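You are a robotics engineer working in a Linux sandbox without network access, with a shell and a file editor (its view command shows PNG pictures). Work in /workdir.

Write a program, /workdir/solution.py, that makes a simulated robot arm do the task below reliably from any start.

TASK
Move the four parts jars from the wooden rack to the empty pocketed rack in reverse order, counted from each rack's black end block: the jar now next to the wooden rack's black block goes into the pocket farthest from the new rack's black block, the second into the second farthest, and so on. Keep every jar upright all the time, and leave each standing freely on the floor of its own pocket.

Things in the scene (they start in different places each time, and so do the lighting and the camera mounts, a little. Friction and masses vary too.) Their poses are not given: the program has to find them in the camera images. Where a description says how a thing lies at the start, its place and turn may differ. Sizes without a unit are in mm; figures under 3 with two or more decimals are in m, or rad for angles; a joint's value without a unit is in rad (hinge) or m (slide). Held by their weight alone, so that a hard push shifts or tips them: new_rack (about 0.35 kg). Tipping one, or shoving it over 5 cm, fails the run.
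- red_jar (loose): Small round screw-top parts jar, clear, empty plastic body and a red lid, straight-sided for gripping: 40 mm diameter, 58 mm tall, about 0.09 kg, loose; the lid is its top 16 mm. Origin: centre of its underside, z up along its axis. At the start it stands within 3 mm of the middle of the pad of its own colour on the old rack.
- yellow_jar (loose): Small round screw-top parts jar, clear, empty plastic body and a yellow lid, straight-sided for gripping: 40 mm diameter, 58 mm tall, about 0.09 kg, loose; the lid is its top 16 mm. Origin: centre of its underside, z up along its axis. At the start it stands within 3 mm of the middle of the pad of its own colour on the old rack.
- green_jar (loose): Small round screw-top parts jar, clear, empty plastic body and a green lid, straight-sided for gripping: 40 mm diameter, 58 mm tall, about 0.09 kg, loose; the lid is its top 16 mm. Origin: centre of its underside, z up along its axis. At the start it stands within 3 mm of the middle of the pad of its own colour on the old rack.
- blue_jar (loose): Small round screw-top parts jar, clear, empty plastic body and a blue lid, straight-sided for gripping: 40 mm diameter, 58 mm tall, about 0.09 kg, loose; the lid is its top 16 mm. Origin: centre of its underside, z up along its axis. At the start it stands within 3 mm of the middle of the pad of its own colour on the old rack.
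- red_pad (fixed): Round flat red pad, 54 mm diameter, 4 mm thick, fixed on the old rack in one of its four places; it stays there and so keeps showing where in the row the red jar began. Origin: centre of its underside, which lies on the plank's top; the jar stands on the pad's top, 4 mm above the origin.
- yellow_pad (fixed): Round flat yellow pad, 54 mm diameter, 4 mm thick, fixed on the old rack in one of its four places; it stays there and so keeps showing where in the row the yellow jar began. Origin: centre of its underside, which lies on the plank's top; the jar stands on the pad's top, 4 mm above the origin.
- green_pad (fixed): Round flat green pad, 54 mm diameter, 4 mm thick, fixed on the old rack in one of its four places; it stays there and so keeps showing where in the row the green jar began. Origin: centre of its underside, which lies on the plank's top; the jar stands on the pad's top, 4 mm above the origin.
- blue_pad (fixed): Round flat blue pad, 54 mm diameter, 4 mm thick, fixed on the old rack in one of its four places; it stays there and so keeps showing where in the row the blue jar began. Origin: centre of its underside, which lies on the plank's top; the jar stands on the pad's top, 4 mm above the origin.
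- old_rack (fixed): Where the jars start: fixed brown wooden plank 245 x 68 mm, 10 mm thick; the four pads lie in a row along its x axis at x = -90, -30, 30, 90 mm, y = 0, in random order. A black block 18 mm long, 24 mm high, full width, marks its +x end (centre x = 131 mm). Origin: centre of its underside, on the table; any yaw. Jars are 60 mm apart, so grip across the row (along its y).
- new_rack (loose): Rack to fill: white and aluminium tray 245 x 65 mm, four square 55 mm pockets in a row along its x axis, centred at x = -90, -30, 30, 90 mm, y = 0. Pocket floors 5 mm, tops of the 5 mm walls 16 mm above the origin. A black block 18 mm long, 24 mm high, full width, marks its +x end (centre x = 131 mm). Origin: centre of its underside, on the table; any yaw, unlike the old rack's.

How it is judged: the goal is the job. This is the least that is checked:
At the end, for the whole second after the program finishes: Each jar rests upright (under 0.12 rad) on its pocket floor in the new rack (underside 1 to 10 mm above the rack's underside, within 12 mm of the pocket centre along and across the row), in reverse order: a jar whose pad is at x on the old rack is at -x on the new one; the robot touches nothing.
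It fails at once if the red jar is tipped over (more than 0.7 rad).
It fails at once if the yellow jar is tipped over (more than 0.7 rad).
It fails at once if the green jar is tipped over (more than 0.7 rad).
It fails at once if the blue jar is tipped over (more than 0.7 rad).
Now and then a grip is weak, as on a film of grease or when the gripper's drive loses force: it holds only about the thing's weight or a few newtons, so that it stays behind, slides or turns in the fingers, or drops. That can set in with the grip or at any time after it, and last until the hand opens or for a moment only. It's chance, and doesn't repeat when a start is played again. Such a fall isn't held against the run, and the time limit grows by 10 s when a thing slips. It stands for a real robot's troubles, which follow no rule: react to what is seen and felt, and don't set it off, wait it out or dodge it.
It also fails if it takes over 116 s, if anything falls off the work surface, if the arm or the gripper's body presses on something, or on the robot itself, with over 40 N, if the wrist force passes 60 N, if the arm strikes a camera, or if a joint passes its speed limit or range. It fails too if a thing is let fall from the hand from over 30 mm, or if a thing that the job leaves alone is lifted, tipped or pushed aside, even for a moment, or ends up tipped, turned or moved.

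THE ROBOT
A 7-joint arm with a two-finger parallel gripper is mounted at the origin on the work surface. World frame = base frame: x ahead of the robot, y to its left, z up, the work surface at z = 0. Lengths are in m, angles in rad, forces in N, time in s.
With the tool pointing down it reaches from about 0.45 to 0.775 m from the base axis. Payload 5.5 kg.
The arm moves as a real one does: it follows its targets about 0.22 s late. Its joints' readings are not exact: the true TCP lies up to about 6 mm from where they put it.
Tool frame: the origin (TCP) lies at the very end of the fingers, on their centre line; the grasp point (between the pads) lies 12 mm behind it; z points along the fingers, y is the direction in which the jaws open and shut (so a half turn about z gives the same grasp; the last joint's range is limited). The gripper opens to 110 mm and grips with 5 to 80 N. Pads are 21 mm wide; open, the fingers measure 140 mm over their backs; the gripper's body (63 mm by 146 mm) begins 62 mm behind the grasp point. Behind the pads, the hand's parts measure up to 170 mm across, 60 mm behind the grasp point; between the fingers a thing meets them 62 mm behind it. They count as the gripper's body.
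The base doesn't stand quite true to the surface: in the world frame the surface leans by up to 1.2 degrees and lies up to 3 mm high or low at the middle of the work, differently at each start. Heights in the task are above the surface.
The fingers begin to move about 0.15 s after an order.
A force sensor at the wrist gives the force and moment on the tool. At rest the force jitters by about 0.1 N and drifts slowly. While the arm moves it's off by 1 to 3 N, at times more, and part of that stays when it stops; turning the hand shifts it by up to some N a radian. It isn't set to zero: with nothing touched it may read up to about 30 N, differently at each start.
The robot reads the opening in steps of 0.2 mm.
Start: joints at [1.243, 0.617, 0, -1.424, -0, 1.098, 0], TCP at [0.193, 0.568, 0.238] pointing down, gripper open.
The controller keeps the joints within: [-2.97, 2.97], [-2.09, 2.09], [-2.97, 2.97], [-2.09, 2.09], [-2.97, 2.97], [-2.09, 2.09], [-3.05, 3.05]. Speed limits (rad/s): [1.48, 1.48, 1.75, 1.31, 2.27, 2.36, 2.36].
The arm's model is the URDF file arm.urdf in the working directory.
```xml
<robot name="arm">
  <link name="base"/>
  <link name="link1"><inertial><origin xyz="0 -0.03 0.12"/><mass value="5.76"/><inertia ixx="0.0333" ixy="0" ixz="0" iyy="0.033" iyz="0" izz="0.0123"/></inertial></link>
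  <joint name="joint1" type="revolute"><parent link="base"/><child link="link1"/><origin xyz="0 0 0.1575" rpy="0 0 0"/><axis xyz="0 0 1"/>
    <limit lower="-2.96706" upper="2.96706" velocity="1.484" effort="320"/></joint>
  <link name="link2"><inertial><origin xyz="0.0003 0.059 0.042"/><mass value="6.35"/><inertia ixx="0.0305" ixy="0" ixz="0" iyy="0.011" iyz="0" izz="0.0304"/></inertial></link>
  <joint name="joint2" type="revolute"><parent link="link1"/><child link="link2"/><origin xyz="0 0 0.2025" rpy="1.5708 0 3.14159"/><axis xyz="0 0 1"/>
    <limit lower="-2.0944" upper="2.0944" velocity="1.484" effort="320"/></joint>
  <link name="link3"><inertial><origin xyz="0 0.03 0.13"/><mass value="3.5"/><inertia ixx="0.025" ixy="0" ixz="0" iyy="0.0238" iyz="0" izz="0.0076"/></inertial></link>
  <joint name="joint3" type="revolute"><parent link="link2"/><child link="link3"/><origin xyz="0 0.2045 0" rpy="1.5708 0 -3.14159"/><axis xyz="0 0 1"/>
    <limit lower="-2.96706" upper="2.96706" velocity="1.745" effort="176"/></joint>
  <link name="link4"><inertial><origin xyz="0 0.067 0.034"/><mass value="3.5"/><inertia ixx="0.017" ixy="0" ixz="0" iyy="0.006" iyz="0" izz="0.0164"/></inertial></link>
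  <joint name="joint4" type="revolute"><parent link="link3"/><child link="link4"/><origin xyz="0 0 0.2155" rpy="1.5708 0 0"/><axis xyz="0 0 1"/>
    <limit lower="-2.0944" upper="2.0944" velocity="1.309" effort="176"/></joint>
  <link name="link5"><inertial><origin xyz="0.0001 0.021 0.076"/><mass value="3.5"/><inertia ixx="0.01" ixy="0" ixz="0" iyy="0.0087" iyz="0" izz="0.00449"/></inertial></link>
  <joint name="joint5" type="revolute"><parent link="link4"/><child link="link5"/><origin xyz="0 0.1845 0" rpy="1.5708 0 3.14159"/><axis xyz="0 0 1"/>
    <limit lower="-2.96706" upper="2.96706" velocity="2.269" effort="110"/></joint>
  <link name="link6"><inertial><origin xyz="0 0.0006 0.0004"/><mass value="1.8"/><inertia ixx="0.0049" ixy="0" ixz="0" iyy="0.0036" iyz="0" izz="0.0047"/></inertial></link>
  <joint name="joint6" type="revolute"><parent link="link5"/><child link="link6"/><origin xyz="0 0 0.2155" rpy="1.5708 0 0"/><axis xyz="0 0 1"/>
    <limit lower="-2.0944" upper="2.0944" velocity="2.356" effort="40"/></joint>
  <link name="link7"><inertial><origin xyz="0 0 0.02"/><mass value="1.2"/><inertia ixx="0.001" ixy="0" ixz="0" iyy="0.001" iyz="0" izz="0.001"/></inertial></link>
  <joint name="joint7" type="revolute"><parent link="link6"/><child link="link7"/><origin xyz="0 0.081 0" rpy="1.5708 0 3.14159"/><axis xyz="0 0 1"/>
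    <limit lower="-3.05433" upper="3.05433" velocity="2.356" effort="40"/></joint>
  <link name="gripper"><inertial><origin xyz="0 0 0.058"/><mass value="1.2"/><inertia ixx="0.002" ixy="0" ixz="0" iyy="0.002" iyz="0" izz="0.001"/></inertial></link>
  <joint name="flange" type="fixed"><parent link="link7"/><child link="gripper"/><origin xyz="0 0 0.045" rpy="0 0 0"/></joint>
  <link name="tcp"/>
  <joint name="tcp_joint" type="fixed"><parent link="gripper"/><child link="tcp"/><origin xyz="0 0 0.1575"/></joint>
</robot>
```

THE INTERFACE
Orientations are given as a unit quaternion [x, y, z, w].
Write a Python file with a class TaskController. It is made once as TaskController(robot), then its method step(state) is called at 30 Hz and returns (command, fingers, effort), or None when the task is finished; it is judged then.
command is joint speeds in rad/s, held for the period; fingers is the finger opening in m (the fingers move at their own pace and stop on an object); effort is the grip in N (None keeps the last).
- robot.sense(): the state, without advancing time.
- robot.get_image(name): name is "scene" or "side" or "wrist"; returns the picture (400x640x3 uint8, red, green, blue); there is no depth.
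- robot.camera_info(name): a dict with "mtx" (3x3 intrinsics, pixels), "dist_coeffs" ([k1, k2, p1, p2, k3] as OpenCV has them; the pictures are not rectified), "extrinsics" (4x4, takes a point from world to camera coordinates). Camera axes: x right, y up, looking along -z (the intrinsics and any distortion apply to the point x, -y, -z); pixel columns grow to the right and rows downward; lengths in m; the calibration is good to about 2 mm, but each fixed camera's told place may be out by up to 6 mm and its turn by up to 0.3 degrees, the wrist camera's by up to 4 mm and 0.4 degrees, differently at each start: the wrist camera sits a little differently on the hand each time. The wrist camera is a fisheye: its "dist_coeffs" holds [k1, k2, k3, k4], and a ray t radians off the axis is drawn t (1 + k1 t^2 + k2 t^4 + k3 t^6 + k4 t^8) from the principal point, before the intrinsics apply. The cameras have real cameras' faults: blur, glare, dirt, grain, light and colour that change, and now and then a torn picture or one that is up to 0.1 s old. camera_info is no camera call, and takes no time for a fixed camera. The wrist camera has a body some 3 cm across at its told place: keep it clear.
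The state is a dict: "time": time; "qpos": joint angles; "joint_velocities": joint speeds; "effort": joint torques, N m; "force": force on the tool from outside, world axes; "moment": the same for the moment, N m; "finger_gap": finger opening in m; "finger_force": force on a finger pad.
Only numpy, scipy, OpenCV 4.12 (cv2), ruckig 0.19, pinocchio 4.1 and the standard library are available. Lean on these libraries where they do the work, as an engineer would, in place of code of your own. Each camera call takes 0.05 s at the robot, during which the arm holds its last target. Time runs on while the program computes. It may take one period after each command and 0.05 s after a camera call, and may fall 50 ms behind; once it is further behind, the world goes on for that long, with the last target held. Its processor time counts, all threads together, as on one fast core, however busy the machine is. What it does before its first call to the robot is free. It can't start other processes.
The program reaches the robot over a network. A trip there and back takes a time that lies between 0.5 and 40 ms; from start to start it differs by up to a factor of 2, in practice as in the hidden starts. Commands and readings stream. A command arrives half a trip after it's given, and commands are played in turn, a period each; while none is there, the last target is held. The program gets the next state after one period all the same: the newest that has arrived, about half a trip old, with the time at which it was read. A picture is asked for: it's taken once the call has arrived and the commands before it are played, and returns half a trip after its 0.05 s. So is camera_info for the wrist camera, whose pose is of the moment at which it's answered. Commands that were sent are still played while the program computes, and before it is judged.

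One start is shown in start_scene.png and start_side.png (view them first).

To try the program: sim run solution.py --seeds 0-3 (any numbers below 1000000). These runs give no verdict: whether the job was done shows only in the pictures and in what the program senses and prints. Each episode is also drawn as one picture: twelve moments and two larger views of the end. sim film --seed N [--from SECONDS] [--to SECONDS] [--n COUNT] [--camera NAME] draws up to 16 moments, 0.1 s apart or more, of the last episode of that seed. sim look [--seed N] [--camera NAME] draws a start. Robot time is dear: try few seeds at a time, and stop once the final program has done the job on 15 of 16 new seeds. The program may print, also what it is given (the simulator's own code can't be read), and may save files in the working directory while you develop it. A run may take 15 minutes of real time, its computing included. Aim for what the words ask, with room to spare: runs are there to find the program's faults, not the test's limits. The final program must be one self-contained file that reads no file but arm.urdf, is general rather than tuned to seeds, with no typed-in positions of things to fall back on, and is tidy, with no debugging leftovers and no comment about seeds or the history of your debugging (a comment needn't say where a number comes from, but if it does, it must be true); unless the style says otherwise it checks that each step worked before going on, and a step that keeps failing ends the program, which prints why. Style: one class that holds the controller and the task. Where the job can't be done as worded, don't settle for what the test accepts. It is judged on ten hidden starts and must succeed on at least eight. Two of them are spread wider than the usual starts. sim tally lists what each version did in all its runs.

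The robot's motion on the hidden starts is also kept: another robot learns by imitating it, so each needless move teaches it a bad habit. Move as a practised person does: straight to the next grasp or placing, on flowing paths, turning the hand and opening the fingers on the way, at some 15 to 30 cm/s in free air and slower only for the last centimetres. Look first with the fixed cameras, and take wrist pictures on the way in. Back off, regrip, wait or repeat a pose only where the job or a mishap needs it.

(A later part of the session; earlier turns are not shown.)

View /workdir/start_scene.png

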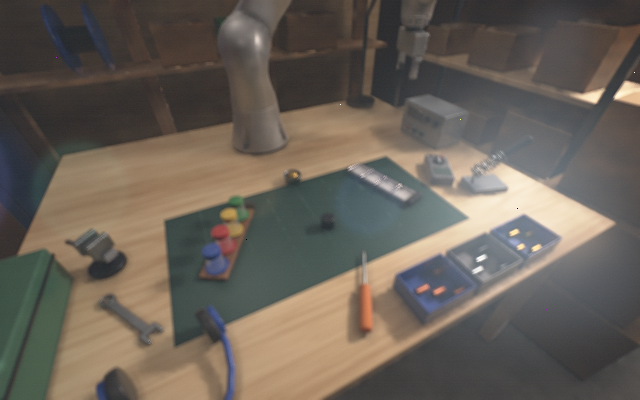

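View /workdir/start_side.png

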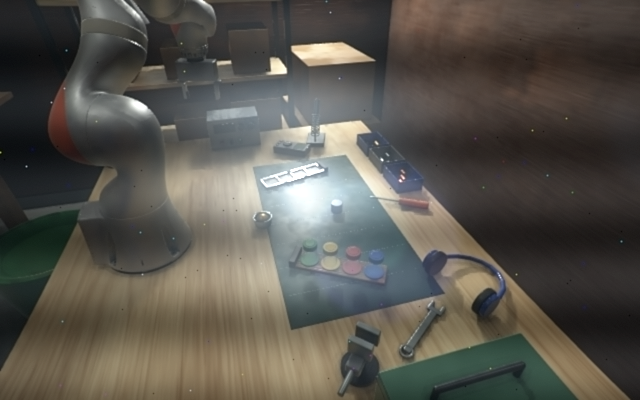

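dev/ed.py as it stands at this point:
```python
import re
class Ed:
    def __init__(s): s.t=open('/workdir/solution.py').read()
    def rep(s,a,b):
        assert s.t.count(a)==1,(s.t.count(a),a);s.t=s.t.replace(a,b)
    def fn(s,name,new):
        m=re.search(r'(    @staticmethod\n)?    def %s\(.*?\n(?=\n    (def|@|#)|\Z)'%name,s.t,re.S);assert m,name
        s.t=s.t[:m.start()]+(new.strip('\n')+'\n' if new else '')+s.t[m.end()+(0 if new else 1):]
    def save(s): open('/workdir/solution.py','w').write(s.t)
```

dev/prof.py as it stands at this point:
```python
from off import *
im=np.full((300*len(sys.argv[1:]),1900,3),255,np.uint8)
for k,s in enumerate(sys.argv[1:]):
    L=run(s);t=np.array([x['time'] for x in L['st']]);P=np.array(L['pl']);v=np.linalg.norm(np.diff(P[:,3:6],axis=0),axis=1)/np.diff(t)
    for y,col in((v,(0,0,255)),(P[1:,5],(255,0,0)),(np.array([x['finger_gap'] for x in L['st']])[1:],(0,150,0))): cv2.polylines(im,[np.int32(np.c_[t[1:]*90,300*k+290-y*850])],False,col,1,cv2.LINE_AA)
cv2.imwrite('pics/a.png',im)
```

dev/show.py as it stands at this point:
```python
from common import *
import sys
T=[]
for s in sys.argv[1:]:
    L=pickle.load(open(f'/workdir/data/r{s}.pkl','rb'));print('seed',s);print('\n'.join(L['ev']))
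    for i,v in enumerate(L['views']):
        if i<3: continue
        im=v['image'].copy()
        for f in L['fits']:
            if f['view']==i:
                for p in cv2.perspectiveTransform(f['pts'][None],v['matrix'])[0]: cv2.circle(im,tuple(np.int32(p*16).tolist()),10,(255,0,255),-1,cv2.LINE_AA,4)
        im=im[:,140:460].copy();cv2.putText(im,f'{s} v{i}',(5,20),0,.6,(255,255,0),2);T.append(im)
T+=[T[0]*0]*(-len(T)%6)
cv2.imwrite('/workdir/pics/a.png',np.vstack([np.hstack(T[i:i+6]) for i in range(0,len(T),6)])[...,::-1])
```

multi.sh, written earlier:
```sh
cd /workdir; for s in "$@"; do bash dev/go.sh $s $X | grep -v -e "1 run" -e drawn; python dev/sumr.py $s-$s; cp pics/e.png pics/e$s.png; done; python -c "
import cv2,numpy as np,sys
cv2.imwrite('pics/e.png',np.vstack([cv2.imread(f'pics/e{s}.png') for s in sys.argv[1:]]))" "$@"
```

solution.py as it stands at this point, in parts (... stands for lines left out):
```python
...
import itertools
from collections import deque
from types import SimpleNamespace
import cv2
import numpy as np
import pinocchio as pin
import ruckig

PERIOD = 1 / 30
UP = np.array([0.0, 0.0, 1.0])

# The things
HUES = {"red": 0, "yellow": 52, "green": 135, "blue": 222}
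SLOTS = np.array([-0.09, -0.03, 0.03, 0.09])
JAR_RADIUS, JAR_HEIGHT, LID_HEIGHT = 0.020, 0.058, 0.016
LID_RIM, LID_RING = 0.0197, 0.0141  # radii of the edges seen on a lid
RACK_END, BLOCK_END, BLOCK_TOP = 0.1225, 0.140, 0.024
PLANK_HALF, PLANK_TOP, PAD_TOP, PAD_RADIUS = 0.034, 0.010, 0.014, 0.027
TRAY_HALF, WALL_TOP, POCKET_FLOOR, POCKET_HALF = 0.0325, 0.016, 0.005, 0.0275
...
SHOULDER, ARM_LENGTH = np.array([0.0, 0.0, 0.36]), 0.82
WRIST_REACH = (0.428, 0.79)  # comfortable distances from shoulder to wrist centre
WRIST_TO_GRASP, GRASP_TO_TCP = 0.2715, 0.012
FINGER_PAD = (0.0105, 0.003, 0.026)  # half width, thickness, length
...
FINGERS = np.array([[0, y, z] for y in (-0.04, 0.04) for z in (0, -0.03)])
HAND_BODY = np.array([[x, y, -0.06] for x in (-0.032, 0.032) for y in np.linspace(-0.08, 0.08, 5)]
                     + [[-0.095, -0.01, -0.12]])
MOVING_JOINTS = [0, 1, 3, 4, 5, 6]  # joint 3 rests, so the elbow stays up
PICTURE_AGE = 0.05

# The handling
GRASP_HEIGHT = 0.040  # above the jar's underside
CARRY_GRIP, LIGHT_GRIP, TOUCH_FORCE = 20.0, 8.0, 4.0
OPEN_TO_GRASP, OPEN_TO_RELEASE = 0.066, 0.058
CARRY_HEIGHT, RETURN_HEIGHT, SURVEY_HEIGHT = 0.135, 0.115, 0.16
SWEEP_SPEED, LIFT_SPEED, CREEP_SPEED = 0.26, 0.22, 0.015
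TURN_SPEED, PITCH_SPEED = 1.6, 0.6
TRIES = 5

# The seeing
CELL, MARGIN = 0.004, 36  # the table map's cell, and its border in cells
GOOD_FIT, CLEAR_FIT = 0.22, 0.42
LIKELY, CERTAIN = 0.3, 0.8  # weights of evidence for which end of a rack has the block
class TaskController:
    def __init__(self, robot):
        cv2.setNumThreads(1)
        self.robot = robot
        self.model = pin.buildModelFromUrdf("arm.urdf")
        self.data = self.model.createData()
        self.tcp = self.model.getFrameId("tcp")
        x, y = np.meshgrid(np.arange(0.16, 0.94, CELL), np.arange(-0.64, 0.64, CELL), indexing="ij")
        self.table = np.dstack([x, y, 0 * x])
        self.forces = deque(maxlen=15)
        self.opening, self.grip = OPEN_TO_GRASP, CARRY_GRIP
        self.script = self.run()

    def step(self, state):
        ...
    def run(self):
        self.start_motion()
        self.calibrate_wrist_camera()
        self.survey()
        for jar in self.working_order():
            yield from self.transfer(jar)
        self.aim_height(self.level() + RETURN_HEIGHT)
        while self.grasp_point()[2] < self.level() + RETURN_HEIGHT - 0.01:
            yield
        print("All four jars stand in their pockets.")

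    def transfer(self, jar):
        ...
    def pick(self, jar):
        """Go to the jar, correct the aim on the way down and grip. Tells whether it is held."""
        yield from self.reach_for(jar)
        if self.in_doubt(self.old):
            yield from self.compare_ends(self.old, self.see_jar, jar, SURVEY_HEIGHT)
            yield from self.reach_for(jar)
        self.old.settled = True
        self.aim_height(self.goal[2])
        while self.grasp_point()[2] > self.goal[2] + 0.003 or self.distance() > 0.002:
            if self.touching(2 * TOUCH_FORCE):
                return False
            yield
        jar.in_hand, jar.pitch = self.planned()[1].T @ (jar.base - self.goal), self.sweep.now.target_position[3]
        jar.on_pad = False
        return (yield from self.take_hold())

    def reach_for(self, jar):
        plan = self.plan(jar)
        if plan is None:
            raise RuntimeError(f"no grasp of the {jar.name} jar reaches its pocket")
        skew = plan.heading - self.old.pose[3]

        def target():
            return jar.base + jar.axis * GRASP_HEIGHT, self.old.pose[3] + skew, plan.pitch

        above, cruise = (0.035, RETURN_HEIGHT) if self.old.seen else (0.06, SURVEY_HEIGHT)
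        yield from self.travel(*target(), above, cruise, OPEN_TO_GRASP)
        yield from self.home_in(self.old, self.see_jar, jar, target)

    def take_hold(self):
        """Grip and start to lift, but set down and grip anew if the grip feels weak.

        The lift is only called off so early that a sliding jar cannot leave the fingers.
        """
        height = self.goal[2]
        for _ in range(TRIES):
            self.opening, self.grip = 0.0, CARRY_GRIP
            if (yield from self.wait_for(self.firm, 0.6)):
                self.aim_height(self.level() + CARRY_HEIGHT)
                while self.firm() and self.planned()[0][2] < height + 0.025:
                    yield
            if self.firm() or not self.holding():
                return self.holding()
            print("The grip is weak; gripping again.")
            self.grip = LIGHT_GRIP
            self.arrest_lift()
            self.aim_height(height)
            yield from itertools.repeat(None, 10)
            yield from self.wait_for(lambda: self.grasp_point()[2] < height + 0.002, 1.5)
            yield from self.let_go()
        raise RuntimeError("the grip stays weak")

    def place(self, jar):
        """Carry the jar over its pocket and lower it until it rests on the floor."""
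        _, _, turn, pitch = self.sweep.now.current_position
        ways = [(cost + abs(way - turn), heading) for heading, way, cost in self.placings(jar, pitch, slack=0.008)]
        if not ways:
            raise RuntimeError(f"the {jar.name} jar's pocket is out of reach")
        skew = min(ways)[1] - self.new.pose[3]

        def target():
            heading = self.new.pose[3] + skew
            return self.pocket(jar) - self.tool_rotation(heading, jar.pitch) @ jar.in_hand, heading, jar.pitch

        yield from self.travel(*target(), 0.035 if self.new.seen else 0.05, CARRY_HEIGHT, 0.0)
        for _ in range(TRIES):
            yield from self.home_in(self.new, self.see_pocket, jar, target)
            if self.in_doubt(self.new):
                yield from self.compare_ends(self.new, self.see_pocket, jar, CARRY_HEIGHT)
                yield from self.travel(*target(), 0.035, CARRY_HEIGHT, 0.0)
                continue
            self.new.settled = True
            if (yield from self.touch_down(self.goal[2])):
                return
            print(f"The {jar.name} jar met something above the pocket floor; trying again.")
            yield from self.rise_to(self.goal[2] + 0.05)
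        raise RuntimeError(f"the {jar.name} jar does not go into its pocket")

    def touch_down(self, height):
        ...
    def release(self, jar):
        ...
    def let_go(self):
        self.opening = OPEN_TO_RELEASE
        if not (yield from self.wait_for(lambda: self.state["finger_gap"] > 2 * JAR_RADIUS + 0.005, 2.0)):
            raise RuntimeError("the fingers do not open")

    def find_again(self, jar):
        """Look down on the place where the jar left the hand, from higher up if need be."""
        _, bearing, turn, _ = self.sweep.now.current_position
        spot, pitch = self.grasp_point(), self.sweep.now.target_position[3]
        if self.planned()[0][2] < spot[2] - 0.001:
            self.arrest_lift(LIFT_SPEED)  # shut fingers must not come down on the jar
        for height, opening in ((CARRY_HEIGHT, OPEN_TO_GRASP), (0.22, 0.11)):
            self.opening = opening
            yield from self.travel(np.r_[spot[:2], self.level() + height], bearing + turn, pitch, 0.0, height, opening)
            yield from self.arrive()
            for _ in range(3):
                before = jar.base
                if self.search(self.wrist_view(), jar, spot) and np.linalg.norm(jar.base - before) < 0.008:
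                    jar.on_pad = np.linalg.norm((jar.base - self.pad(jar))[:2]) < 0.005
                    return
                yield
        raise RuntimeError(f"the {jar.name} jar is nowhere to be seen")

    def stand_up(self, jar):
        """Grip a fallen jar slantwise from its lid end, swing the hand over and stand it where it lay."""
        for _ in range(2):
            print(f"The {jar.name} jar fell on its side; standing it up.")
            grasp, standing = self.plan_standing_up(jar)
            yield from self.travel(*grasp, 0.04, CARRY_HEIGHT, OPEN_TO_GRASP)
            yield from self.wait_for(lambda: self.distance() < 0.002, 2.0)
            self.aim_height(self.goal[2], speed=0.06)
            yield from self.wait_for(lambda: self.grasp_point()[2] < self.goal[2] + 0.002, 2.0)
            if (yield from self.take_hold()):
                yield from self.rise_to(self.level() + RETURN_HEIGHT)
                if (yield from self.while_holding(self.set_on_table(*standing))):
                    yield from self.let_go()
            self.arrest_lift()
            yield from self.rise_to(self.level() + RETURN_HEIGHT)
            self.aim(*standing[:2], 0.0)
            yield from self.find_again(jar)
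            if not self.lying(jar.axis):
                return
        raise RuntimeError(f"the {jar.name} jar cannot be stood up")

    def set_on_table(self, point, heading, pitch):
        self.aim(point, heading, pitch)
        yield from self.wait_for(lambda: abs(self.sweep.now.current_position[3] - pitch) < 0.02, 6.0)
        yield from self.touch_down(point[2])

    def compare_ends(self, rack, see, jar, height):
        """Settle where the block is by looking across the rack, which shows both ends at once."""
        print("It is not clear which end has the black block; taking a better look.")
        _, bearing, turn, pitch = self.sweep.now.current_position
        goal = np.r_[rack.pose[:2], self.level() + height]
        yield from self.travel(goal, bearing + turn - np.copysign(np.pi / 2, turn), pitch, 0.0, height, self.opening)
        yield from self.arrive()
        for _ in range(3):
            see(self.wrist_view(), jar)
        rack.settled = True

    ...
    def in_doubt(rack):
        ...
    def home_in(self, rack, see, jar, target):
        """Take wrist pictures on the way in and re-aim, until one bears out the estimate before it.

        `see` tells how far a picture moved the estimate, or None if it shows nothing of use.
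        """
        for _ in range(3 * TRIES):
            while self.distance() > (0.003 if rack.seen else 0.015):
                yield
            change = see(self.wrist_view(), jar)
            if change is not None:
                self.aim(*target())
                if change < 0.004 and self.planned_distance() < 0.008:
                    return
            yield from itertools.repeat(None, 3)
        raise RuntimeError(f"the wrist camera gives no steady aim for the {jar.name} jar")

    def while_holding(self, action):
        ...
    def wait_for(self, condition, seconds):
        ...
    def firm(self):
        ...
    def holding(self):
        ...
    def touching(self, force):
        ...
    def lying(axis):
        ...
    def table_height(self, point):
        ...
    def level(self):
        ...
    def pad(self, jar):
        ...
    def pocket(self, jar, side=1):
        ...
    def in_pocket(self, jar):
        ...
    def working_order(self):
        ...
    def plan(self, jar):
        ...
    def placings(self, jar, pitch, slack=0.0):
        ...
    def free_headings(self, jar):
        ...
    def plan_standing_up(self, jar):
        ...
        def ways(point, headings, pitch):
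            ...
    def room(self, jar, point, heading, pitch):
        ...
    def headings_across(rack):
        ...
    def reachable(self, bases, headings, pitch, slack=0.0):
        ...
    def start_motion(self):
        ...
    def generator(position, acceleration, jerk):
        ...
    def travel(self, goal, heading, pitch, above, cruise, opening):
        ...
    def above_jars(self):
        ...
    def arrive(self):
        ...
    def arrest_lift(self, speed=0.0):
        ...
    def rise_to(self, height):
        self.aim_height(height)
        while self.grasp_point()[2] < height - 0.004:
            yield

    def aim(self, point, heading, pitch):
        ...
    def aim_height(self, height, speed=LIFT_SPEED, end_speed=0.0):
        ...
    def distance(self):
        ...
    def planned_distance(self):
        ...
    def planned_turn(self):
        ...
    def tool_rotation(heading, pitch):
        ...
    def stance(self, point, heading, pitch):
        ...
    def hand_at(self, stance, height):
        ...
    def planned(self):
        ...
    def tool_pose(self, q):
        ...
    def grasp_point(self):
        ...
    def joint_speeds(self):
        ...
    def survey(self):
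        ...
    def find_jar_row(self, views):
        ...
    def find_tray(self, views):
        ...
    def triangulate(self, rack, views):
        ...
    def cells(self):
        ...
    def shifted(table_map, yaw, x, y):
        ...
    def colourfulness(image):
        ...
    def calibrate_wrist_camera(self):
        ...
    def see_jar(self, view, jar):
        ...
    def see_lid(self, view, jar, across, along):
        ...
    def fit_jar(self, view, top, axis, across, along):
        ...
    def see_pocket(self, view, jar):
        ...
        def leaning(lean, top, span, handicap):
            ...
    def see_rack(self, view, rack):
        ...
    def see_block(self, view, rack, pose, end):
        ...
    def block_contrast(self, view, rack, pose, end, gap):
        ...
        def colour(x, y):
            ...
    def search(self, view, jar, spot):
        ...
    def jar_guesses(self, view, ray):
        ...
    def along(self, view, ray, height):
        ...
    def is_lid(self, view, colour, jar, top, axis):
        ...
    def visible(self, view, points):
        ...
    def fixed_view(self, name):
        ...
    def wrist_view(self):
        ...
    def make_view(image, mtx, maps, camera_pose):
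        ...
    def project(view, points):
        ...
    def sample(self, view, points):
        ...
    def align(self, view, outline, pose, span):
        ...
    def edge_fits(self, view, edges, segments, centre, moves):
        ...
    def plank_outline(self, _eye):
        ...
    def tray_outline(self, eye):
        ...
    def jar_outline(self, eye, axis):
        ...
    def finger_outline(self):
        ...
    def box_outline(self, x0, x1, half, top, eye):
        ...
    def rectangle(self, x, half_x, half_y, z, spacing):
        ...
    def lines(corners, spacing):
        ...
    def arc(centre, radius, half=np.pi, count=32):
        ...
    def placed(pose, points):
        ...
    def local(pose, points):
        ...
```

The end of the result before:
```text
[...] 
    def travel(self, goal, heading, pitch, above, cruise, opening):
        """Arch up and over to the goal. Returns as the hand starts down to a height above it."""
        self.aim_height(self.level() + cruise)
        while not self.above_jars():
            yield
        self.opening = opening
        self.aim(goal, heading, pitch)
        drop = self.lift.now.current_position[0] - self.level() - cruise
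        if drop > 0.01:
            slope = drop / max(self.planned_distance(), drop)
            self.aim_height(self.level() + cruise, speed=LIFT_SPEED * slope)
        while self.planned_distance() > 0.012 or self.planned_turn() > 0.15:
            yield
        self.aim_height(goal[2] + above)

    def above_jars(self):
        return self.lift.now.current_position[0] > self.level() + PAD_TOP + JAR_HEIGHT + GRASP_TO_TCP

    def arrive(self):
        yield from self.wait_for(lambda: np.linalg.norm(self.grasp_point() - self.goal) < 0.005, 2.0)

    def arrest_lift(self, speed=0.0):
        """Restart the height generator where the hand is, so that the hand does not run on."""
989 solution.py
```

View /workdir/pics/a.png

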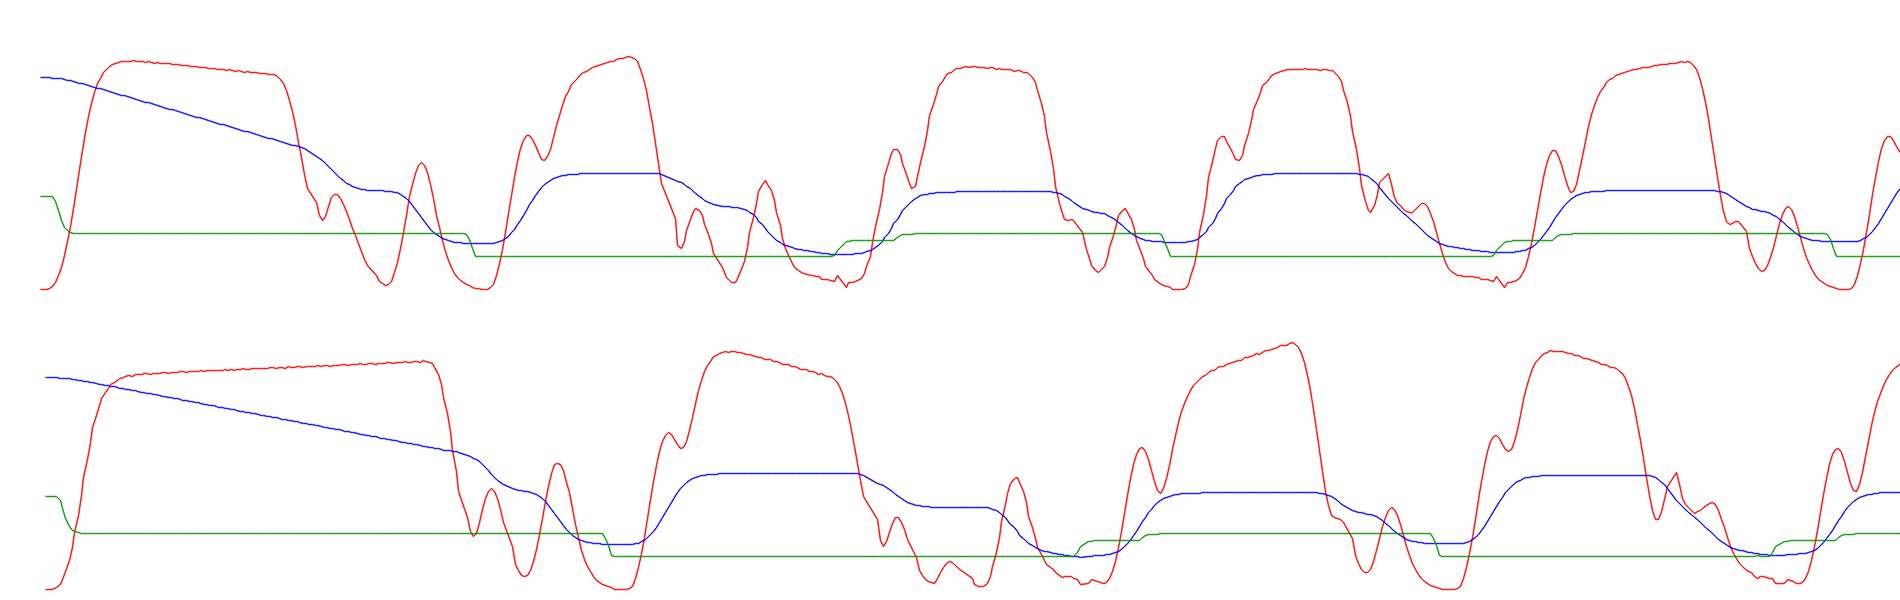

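```bash
cd /workdir/dev; python - <<'E'
from ed import *
e=Ed()
e.rep("OPEN_TO_GRASP, OPEN_TO_RELEASE = 0.066, 0.058","OPENING, WIDE_OPENING = 0.066, 0.11")
e.t=e.t.replace("OPEN_TO_GRASP","OPENING").replace("OPEN_TO_RELEASE","OPENING")
e.rep("(0.22, 0.11))","(SEARCH_HEIGHT, WIDE_OPENING))")
e.rep("CARRY_HEIGHT, RETURN_HEIGHT, SURVEY_HEIGHT = 0.135, 0.115, 0.16","RETURN_HEIGHT, CARRY_HEIGHT, SURVEY_HEIGHT, SEARCH_HEIGHT = 0.115, 0.135, 0.16, 0.22  # of the grasp point")
e.rep("SWEEP_SPEED, LIFT_SPEED, CREEP_SPEED = 0.26, 0.22, 0.015","SWEEP_SPEED, LIFT_SPEED, WARY_SPEED, CREEP_SPEED = 0.26, 0.22, 0.06, 0.015")
e.rep("(0.035, RETURN_HEIGHT) if self.old.seen else (0.06, SURVEY_HEIGHT)","(0.012, RETURN_HEIGHT) if self.old.seen else (0.047, SURVEY_HEIGHT)")
e.rep("0.035 if self.new.seen else 0.05, CARRY","0.035, CARRY")
e.rep('''        for _ in range(3 * TRIES):
            while self.distance() > (0.003 if rack.seen else 0.015):
                yield
''','''        if not rack.seen:
            self.aim_height(self.lift.now.target_position[0], speed=WARY_SPEED)
        for _ in range(3 * TRIES):
            yield from self.move_until(lambda: self.distance() < (0.003 if rack.seen else 0.018))
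''')
e.rep('''        self.aim_height(self.level() + RETURN_HEIGHT)
        while self.grasp_point()[2] < self.level() + RETURN_HEIGHT - 0.01:
            yield
''','''        yield from self.rise_to(self.level() + RETURN_HEIGHT)
''')
e.rep('''        while self.grasp_point()[2] > self.goal[2] + 0.003 or self.distance() > 0.002:
            if self.touching(2 * TOUCH_FORCE):
                return False
            yield
''','''        yield from self.move_until(lambda: self.at_goal() or self.touching(2 * TOUCH_FORCE))
        if not self.at_goal():
            return False
''')
e.rep('''            yield from self.wait_for(lambda: self.grasp_point()[2] < height + 0.002, 1.5)
''','''            yield from self.move_until(self.at_goal)
''')
e.rep('''            yield from self.wait_for(lambda: self.distance() < 0.002, 2.0)
            self.aim_height(self.goal[2], speed=0.06)
            yield from self.wait_for(lambda: self.grasp_point()[2] < self.goal[2] + 0.002, 2.0)
''','''            yield from self.move_until(lambda: self.distance() < 0.002)
            self.aim_height(self.goal[2], speed=WARY_SPEED)
            yield from self.move_until(self.at_goal)
''')
e.rep("self.wait_for(lambda: abs(self.sweep.now.current_position[3] - pitch) < 0.02, 6.0)","self.move_until(lambda: self.planned_turn() < 0.03)")
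e.t=e.t.replace("self.arrive()","self.move_until(self.at_goal)")
e.fn('arrive','''
    def at_goal(self):
        return np.linalg.norm(self.grasp_point() - self.goal) < 0.0025

    def move_until(self, condition):
        if not (yield from self.wait_for(condition, 8.0)):
            raise RuntimeError("the arm does not reach its target")
''')
e.rep('''        while self.grasp_point()[2] < height - 0.004:
            yield
''','''        yield from self.move_until(lambda: self.grasp_point()[2] > height - 0.006)
''')
e.rep('''    def reach_for(self, jar):
''','''    def reach_for(self, jar):
        """Bring the open hand to just above its grasp of the jar."""
''')
e.rep('''    def set_on_table(self, point, heading, pitch):
''','''    def set_on_table(self, point, heading, pitch):
        """Swing the held jar upright and lower it to the table."""
''')
e.rep('"blue": 222}','"blue": 222}  # degrees')
e.save()
E
cd ..; OMP_NUM_THREADS=1 python dev/kin.py | grep -e BAD -e rror | head -5; bash dev/multi.sh 29 21 16; python dev/prof.py 21 16
```

View /workdir/pics/a.png

View /workdir/pics/e.png

```text
seed 29: ran (37.73 s, 0.14 s of it while the program computed)
   {'wrist_N': 14.13, 'joint_speed': 0.45}
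    All four jars stand in their pockets.
29 views 17 survey ['-0.41'] ['0.01'] blk 0.12 0.12 0.12 | minfit rack 0.36 lid 0.17 hand 0.27 | touch 0.6 1.8 -0.0 1.3 | lean {'0.00', '-0.00'} pitch ['0.', '0.', '0.', '0.']
seed 21: ran (36.49 s, 0.3 s of it while the program computed)
   {'wrist_N': 16.73, 'joint_speed': 0.35}
    All four jars stand in their pockets.
21 views 19 survey ['-0.56'] ['-0.49'] blk 0.51 0.57 0.11 0.19 | minfit rack 0.52 lid 0.44 hand 0.43 | touch -1.6 2.8 4.1 4.2 | lean {'0.00', '-0.00'} pitch ['0.', '-0.', '0.', '0.']
seed 16: ran (35.12 s, 0.5 s of it while the program computed)
   {'wrist_N': 16.9, 'joint_speed': 0.38}
    All four jars stand in their pockets.
16 views 17 survey ['-0.31'] ['0.34'] blk 0.57 0.60 0.07 0.08 | minfit rack 0.57 lid 0.33 hand 0.34 | touch -6.3 0.2 -1.0 -1.2 | lean {'0.00', '-0.00'} pitch ['0.', '0.', '0.', '-0.']
```

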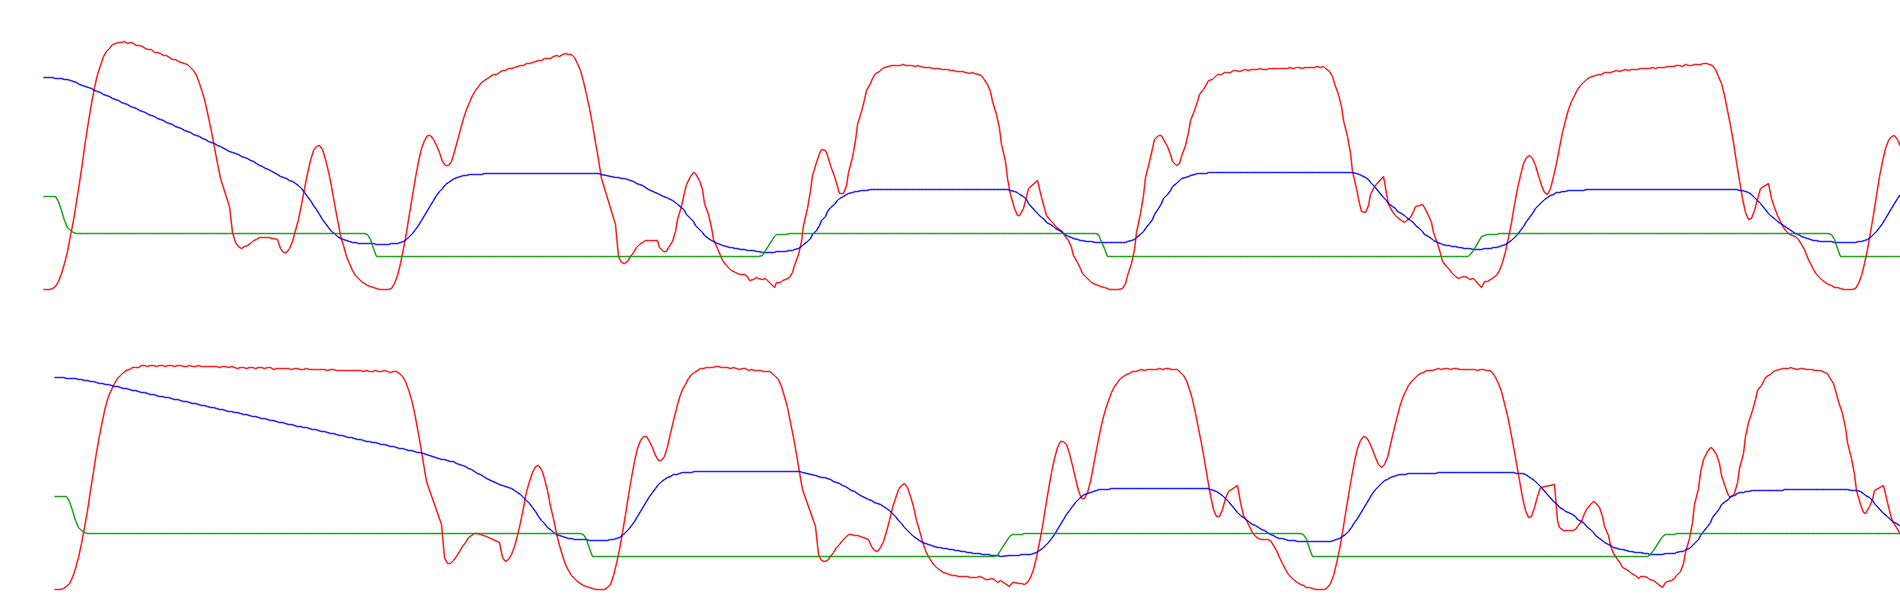

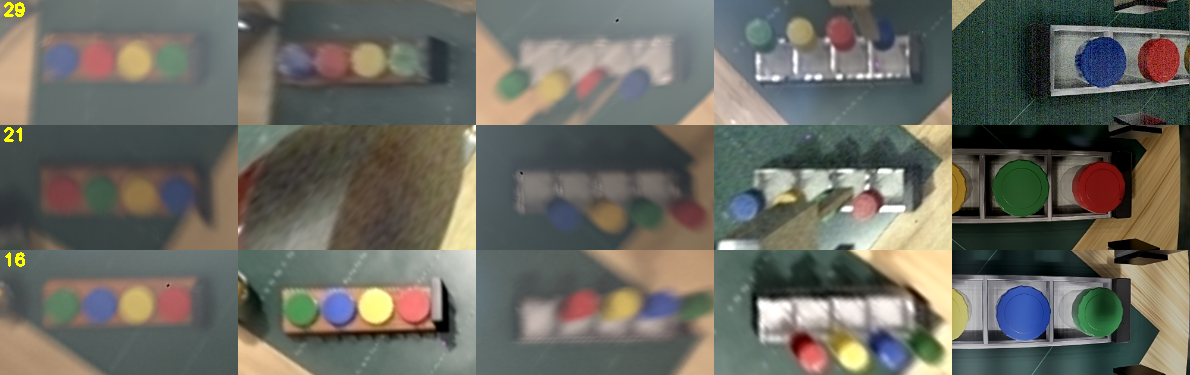

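```bash
cd /workdir; python dev/show.py 21 | sed -n '17,60p'; python dev/show.py 16 | sed -n '15,22p'; python dev/show.py 21 >/dev/null
```

```text
7.21 v6 see_rack 126 [ 452.9 -260.4    3.4  685.5] [-0.6  2.2 -0.8 -9.1] 0.61
7.21 v6 see_block 49 [ 452.9 -261.6    3.4  685.5] [ 0.  -1.2  0.   0. ] 0.19
7.21 inhand [ 0.4  0.4 40. ] -0.00 1.8 -2.75 -1.98
8.30 touch True -1.6
8.50 v7 see_lid [ 522.8 -203.6    6.8] [ 0.3 -0.1 -1.6] 0.47
8.50 pick yellow
11.43 v8 see_rack 141 [477.2 255.7   1.8 547.3] [-1.   1.5  1.9  6.5] 0.61
11.43 v8 see_lid [454.6 241.4  15.8] [3.  1.3 0. ] 0.49
12.60 picked True [ 3.4 -0. ] 0.0397 20.0
15.27 v9 leaning [ 477.4 -239.1   80. ] [0.3 0.3 0. ] 0.48
15.27 v9 see_rack 171 [ 453.6 -261.4    2.9  693.8] [ 0.7 -1.  -0.5  8.3] 0.64
15.27 inhand [-0.4  0.1 40. ] -0.00 1.1 -2.75 -1.98
16.17 touch True 2.8
16.37 v10 see_lid [ 475.  -243.5    8.3] [-1.6 -1.3  0.4] 0.45
16.37 pick green
19.56 v11 see_rack 127 [476.9 255.7   2.1 545.2] [-0.3  0.   0.3 -2.1] 0.62
19.56 v11 see_lid [504.2 274.1  16.1] [1.6 2.9 0. ] 0.49
20.75 picked True [2.7 0. ] 0.0397 20.0
23.72 v12 leaning [ 431.1 -279.6   77. ] [-1.1 -0.6 -2.4] 0.46
23.72 v12 see_rack 150 [ 452.1 -263.3   -4.5  691.2] [-1.5 -1.9 -7.4 -2.5] 0.61
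23.72 inhand [ 1.2  0.3 42.4] -0.00 7.8 -2.75 -1.98
23.88 v13 leaning [ 429.5 -281.4   55.9] [-1.5 -1.2 -3.5] 0.43
23.88 v13 see_rack 145 [ 451.5 -263.4    1.6  698.8] [-0.6 -0.1  6.1  7.5] 0.52
23.88 inhand [ 1.9  0.1 43.5] 0.00 6.2 -2.75 -1.98
24.05 v14 leaning [ 429.  -282.1   44.6] [-1.5 -1.2 -3.5] 0.43
24.05 v14 see_rack 134 [ 454.1 -261.3    0.7  693.9] [ 2.6  2.1 -1.  -4.9] 0.59
24.05 inhand [ 1.9 -0.  43.5] 0.00 3.5 -2.75 -1.98
24.85 touch True 4.1
25.05 v15 see_lid [ 431.  -280.7    9.5] [-0.  -0.2  3.9] 0.50
25.05 pick red
28.54 v16 see_rack 95 [477.4 256.9   0.1 545.2] [ 0.5  1.2 -1.9  0. ] 0.65
28.54 v16 see_lid [555.  304.8  14.1] [0.6 1.2 0. ] 0.48
29.77 picked True [2.5 0. ] 0.0397 20.0
33.08 v17 leaning [ 385.3 -318.8   74.8] [-1.7 -1.1 -2.4] 0.46
33.08 v17 see_rack 156 [ 454.  -261.4    1.8  692.3] [-0.1 -0.1  1.1 -1.6] 0.60
33.08 inhand [ 2.   0.2 42.4] -0.00 1.1 -2.75 -1.98
33.89 touch True 4.2
34.09 v18 see_lid [ 384.5 -319.4   10.4] [-0.2 -0.5  3.6] 0.44
8.92 inhand [ 0.6  0.4 40.9] 0.00 inf -2.71 1.34
9.56 v6 leaning [503.5 151.9  70.8] [ 0.   0.4 -0.5] 0.40
9.56 v6 see_rack 125 [ 448.3  222.6    2.7 2208.5] [-0.1 -0.7  0.   4. ] 0.60
9.56 v6 see_block 49 [ 449.3  222.     2.7 2208.5] [ 0.9 -0.6  0.   0. ] 0.08
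9.56 inhand [ 0.3  0.3 40.5] -0.00 0.6 -2.71 2.08
10.92 touch True -6.3
11.12 v7 see_lid [502.4 150.6   6.4] [ 0.4  0.3 -1.3] 0.36
11.12 pick yellow
```

```bash
cd /workdir; cat > dev/fin.sh <<'E'
cd /workdir; sim run solution.py --seeds $1 > fin_$1.txt; grep -v -e printed: -e drawn fin_$1.txt | sed 's/peaks (.*limit)://'; python - <<P
import re,cv2,numpy as np
T=[]
for s,f in re.findall(r'seed (\d+) drawn, picture: (\S+)',open('fin_$1.txt').read()):
    im=cv2.imread(f);r=np.hstack([im[675:,150:450],cv2.resize(im[790:1090,800:1130],(495,450),interpolation=cv2.INTER_CUBIC),cv2.resize(im[490:625,950:1140],(633,450),interpolation=cv2.INTER_CUBIC)]);cv2.putText(r,s,(5,25),0,.8,(0,255,255),2);T.append(r)
for k in range(0,len(T),4): cv2.imwrite(f'pics/f{k//4}.png',np.vstack(T[k:k+4]))
P
E
bash dev/fin.sh 1000-1007
```

View /workdir/pics/f0.png

View /workdir/pics/f1.png

```text
seed 1000: ran (37.13 s, 0.38 s of it while the program computed)
   {'wrist_N': 16.4, 'joint_speed': 0.29}
    The grip is weak; gripping again.
    All four jars stand in their pockets.
seed 1001: ran (35.58 s, 0.15 s of it while the program computed)
   {'wrist_N': 16.14, 'joint_speed': 0.39}
    The grip is weak; gripping again.
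    The grip is weak; gripping again.
    All four jars stand in their pockets.
seed 1002: ran (34.19 s, 0.22 s of it while the program computed)
   {'wrist_N': 17.49, 'joint_speed': 0.42}
    All four jars stand in their pockets.
seed 1003: ran (30.41 s, 0.18 s of it while the program computed)
   {'wrist_N': 16.68, 'joint_speed': 0.56}
    All four jars stand in their pockets.
seed 1004: ran (33.3 s, 0.14 s of it while the program computed)
   {'wrist_N': 16.24, 'joint_speed': 0.45}
    All four jars stand in their pockets.
seed 1005: ran (29.76 s, 0.2 s of it while the program computed)
   {'wrist_N': 15.37, 'joint_speed': 0.36}
    All four jars stand in their pockets.
seed 1006: ran (32.24 s, 0.32 s of it while the program computed)
   {'wrist_N': 17.87, 'joint_speed': 0.39}
    All four jars stand in their pockets.
seed 1007: ran (35.89 s, 0.27 s of it while the program computed)
   {'wrist_N': 17.63, 'joint_speed': 0.52}
    The grip is weak; gripping again.
    The grip is weak; gripping again.
    All four jars stand in their pockets.
8 run
```

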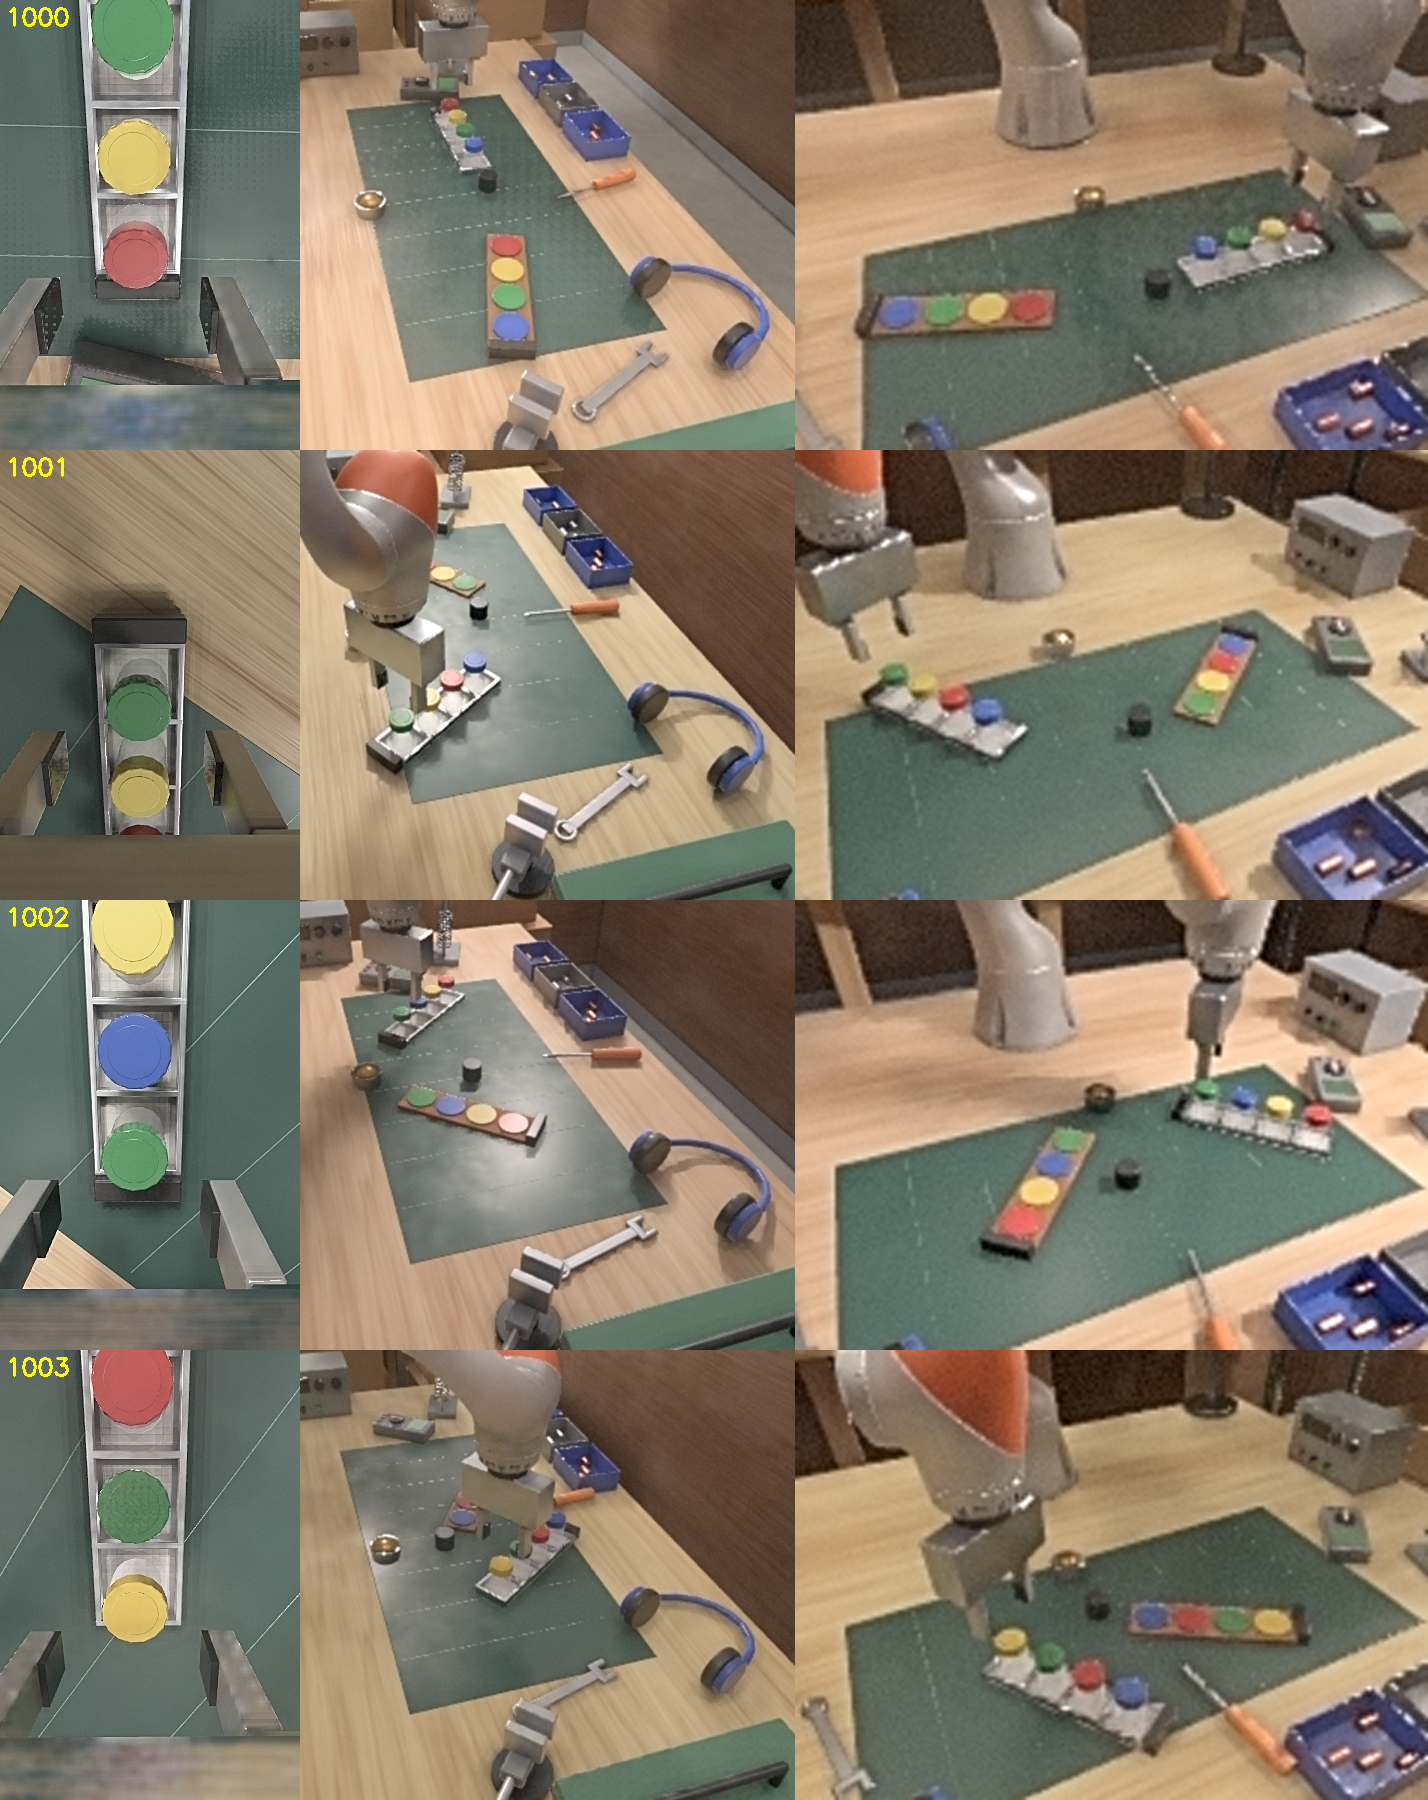

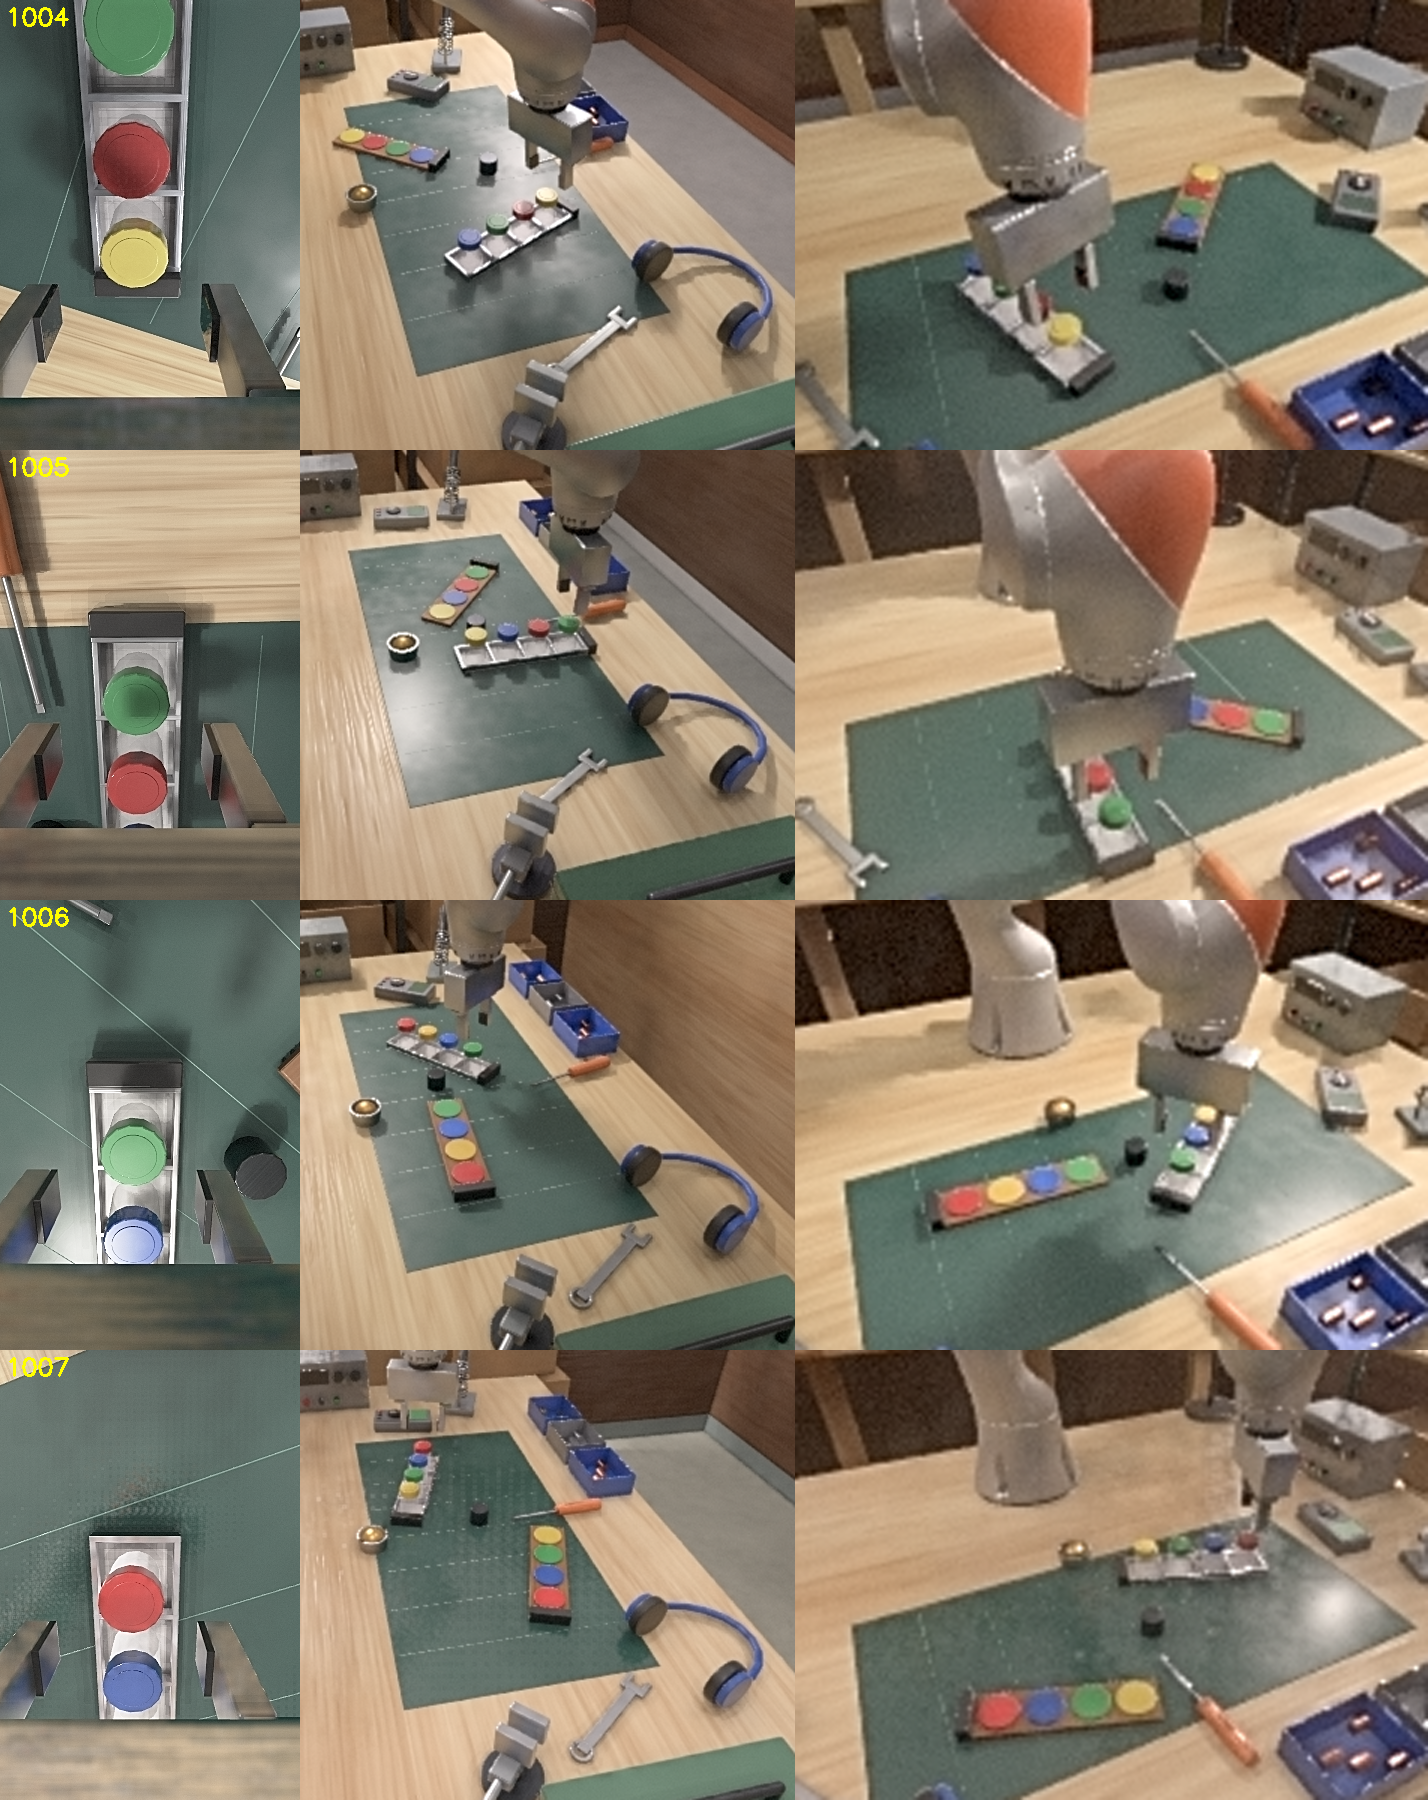

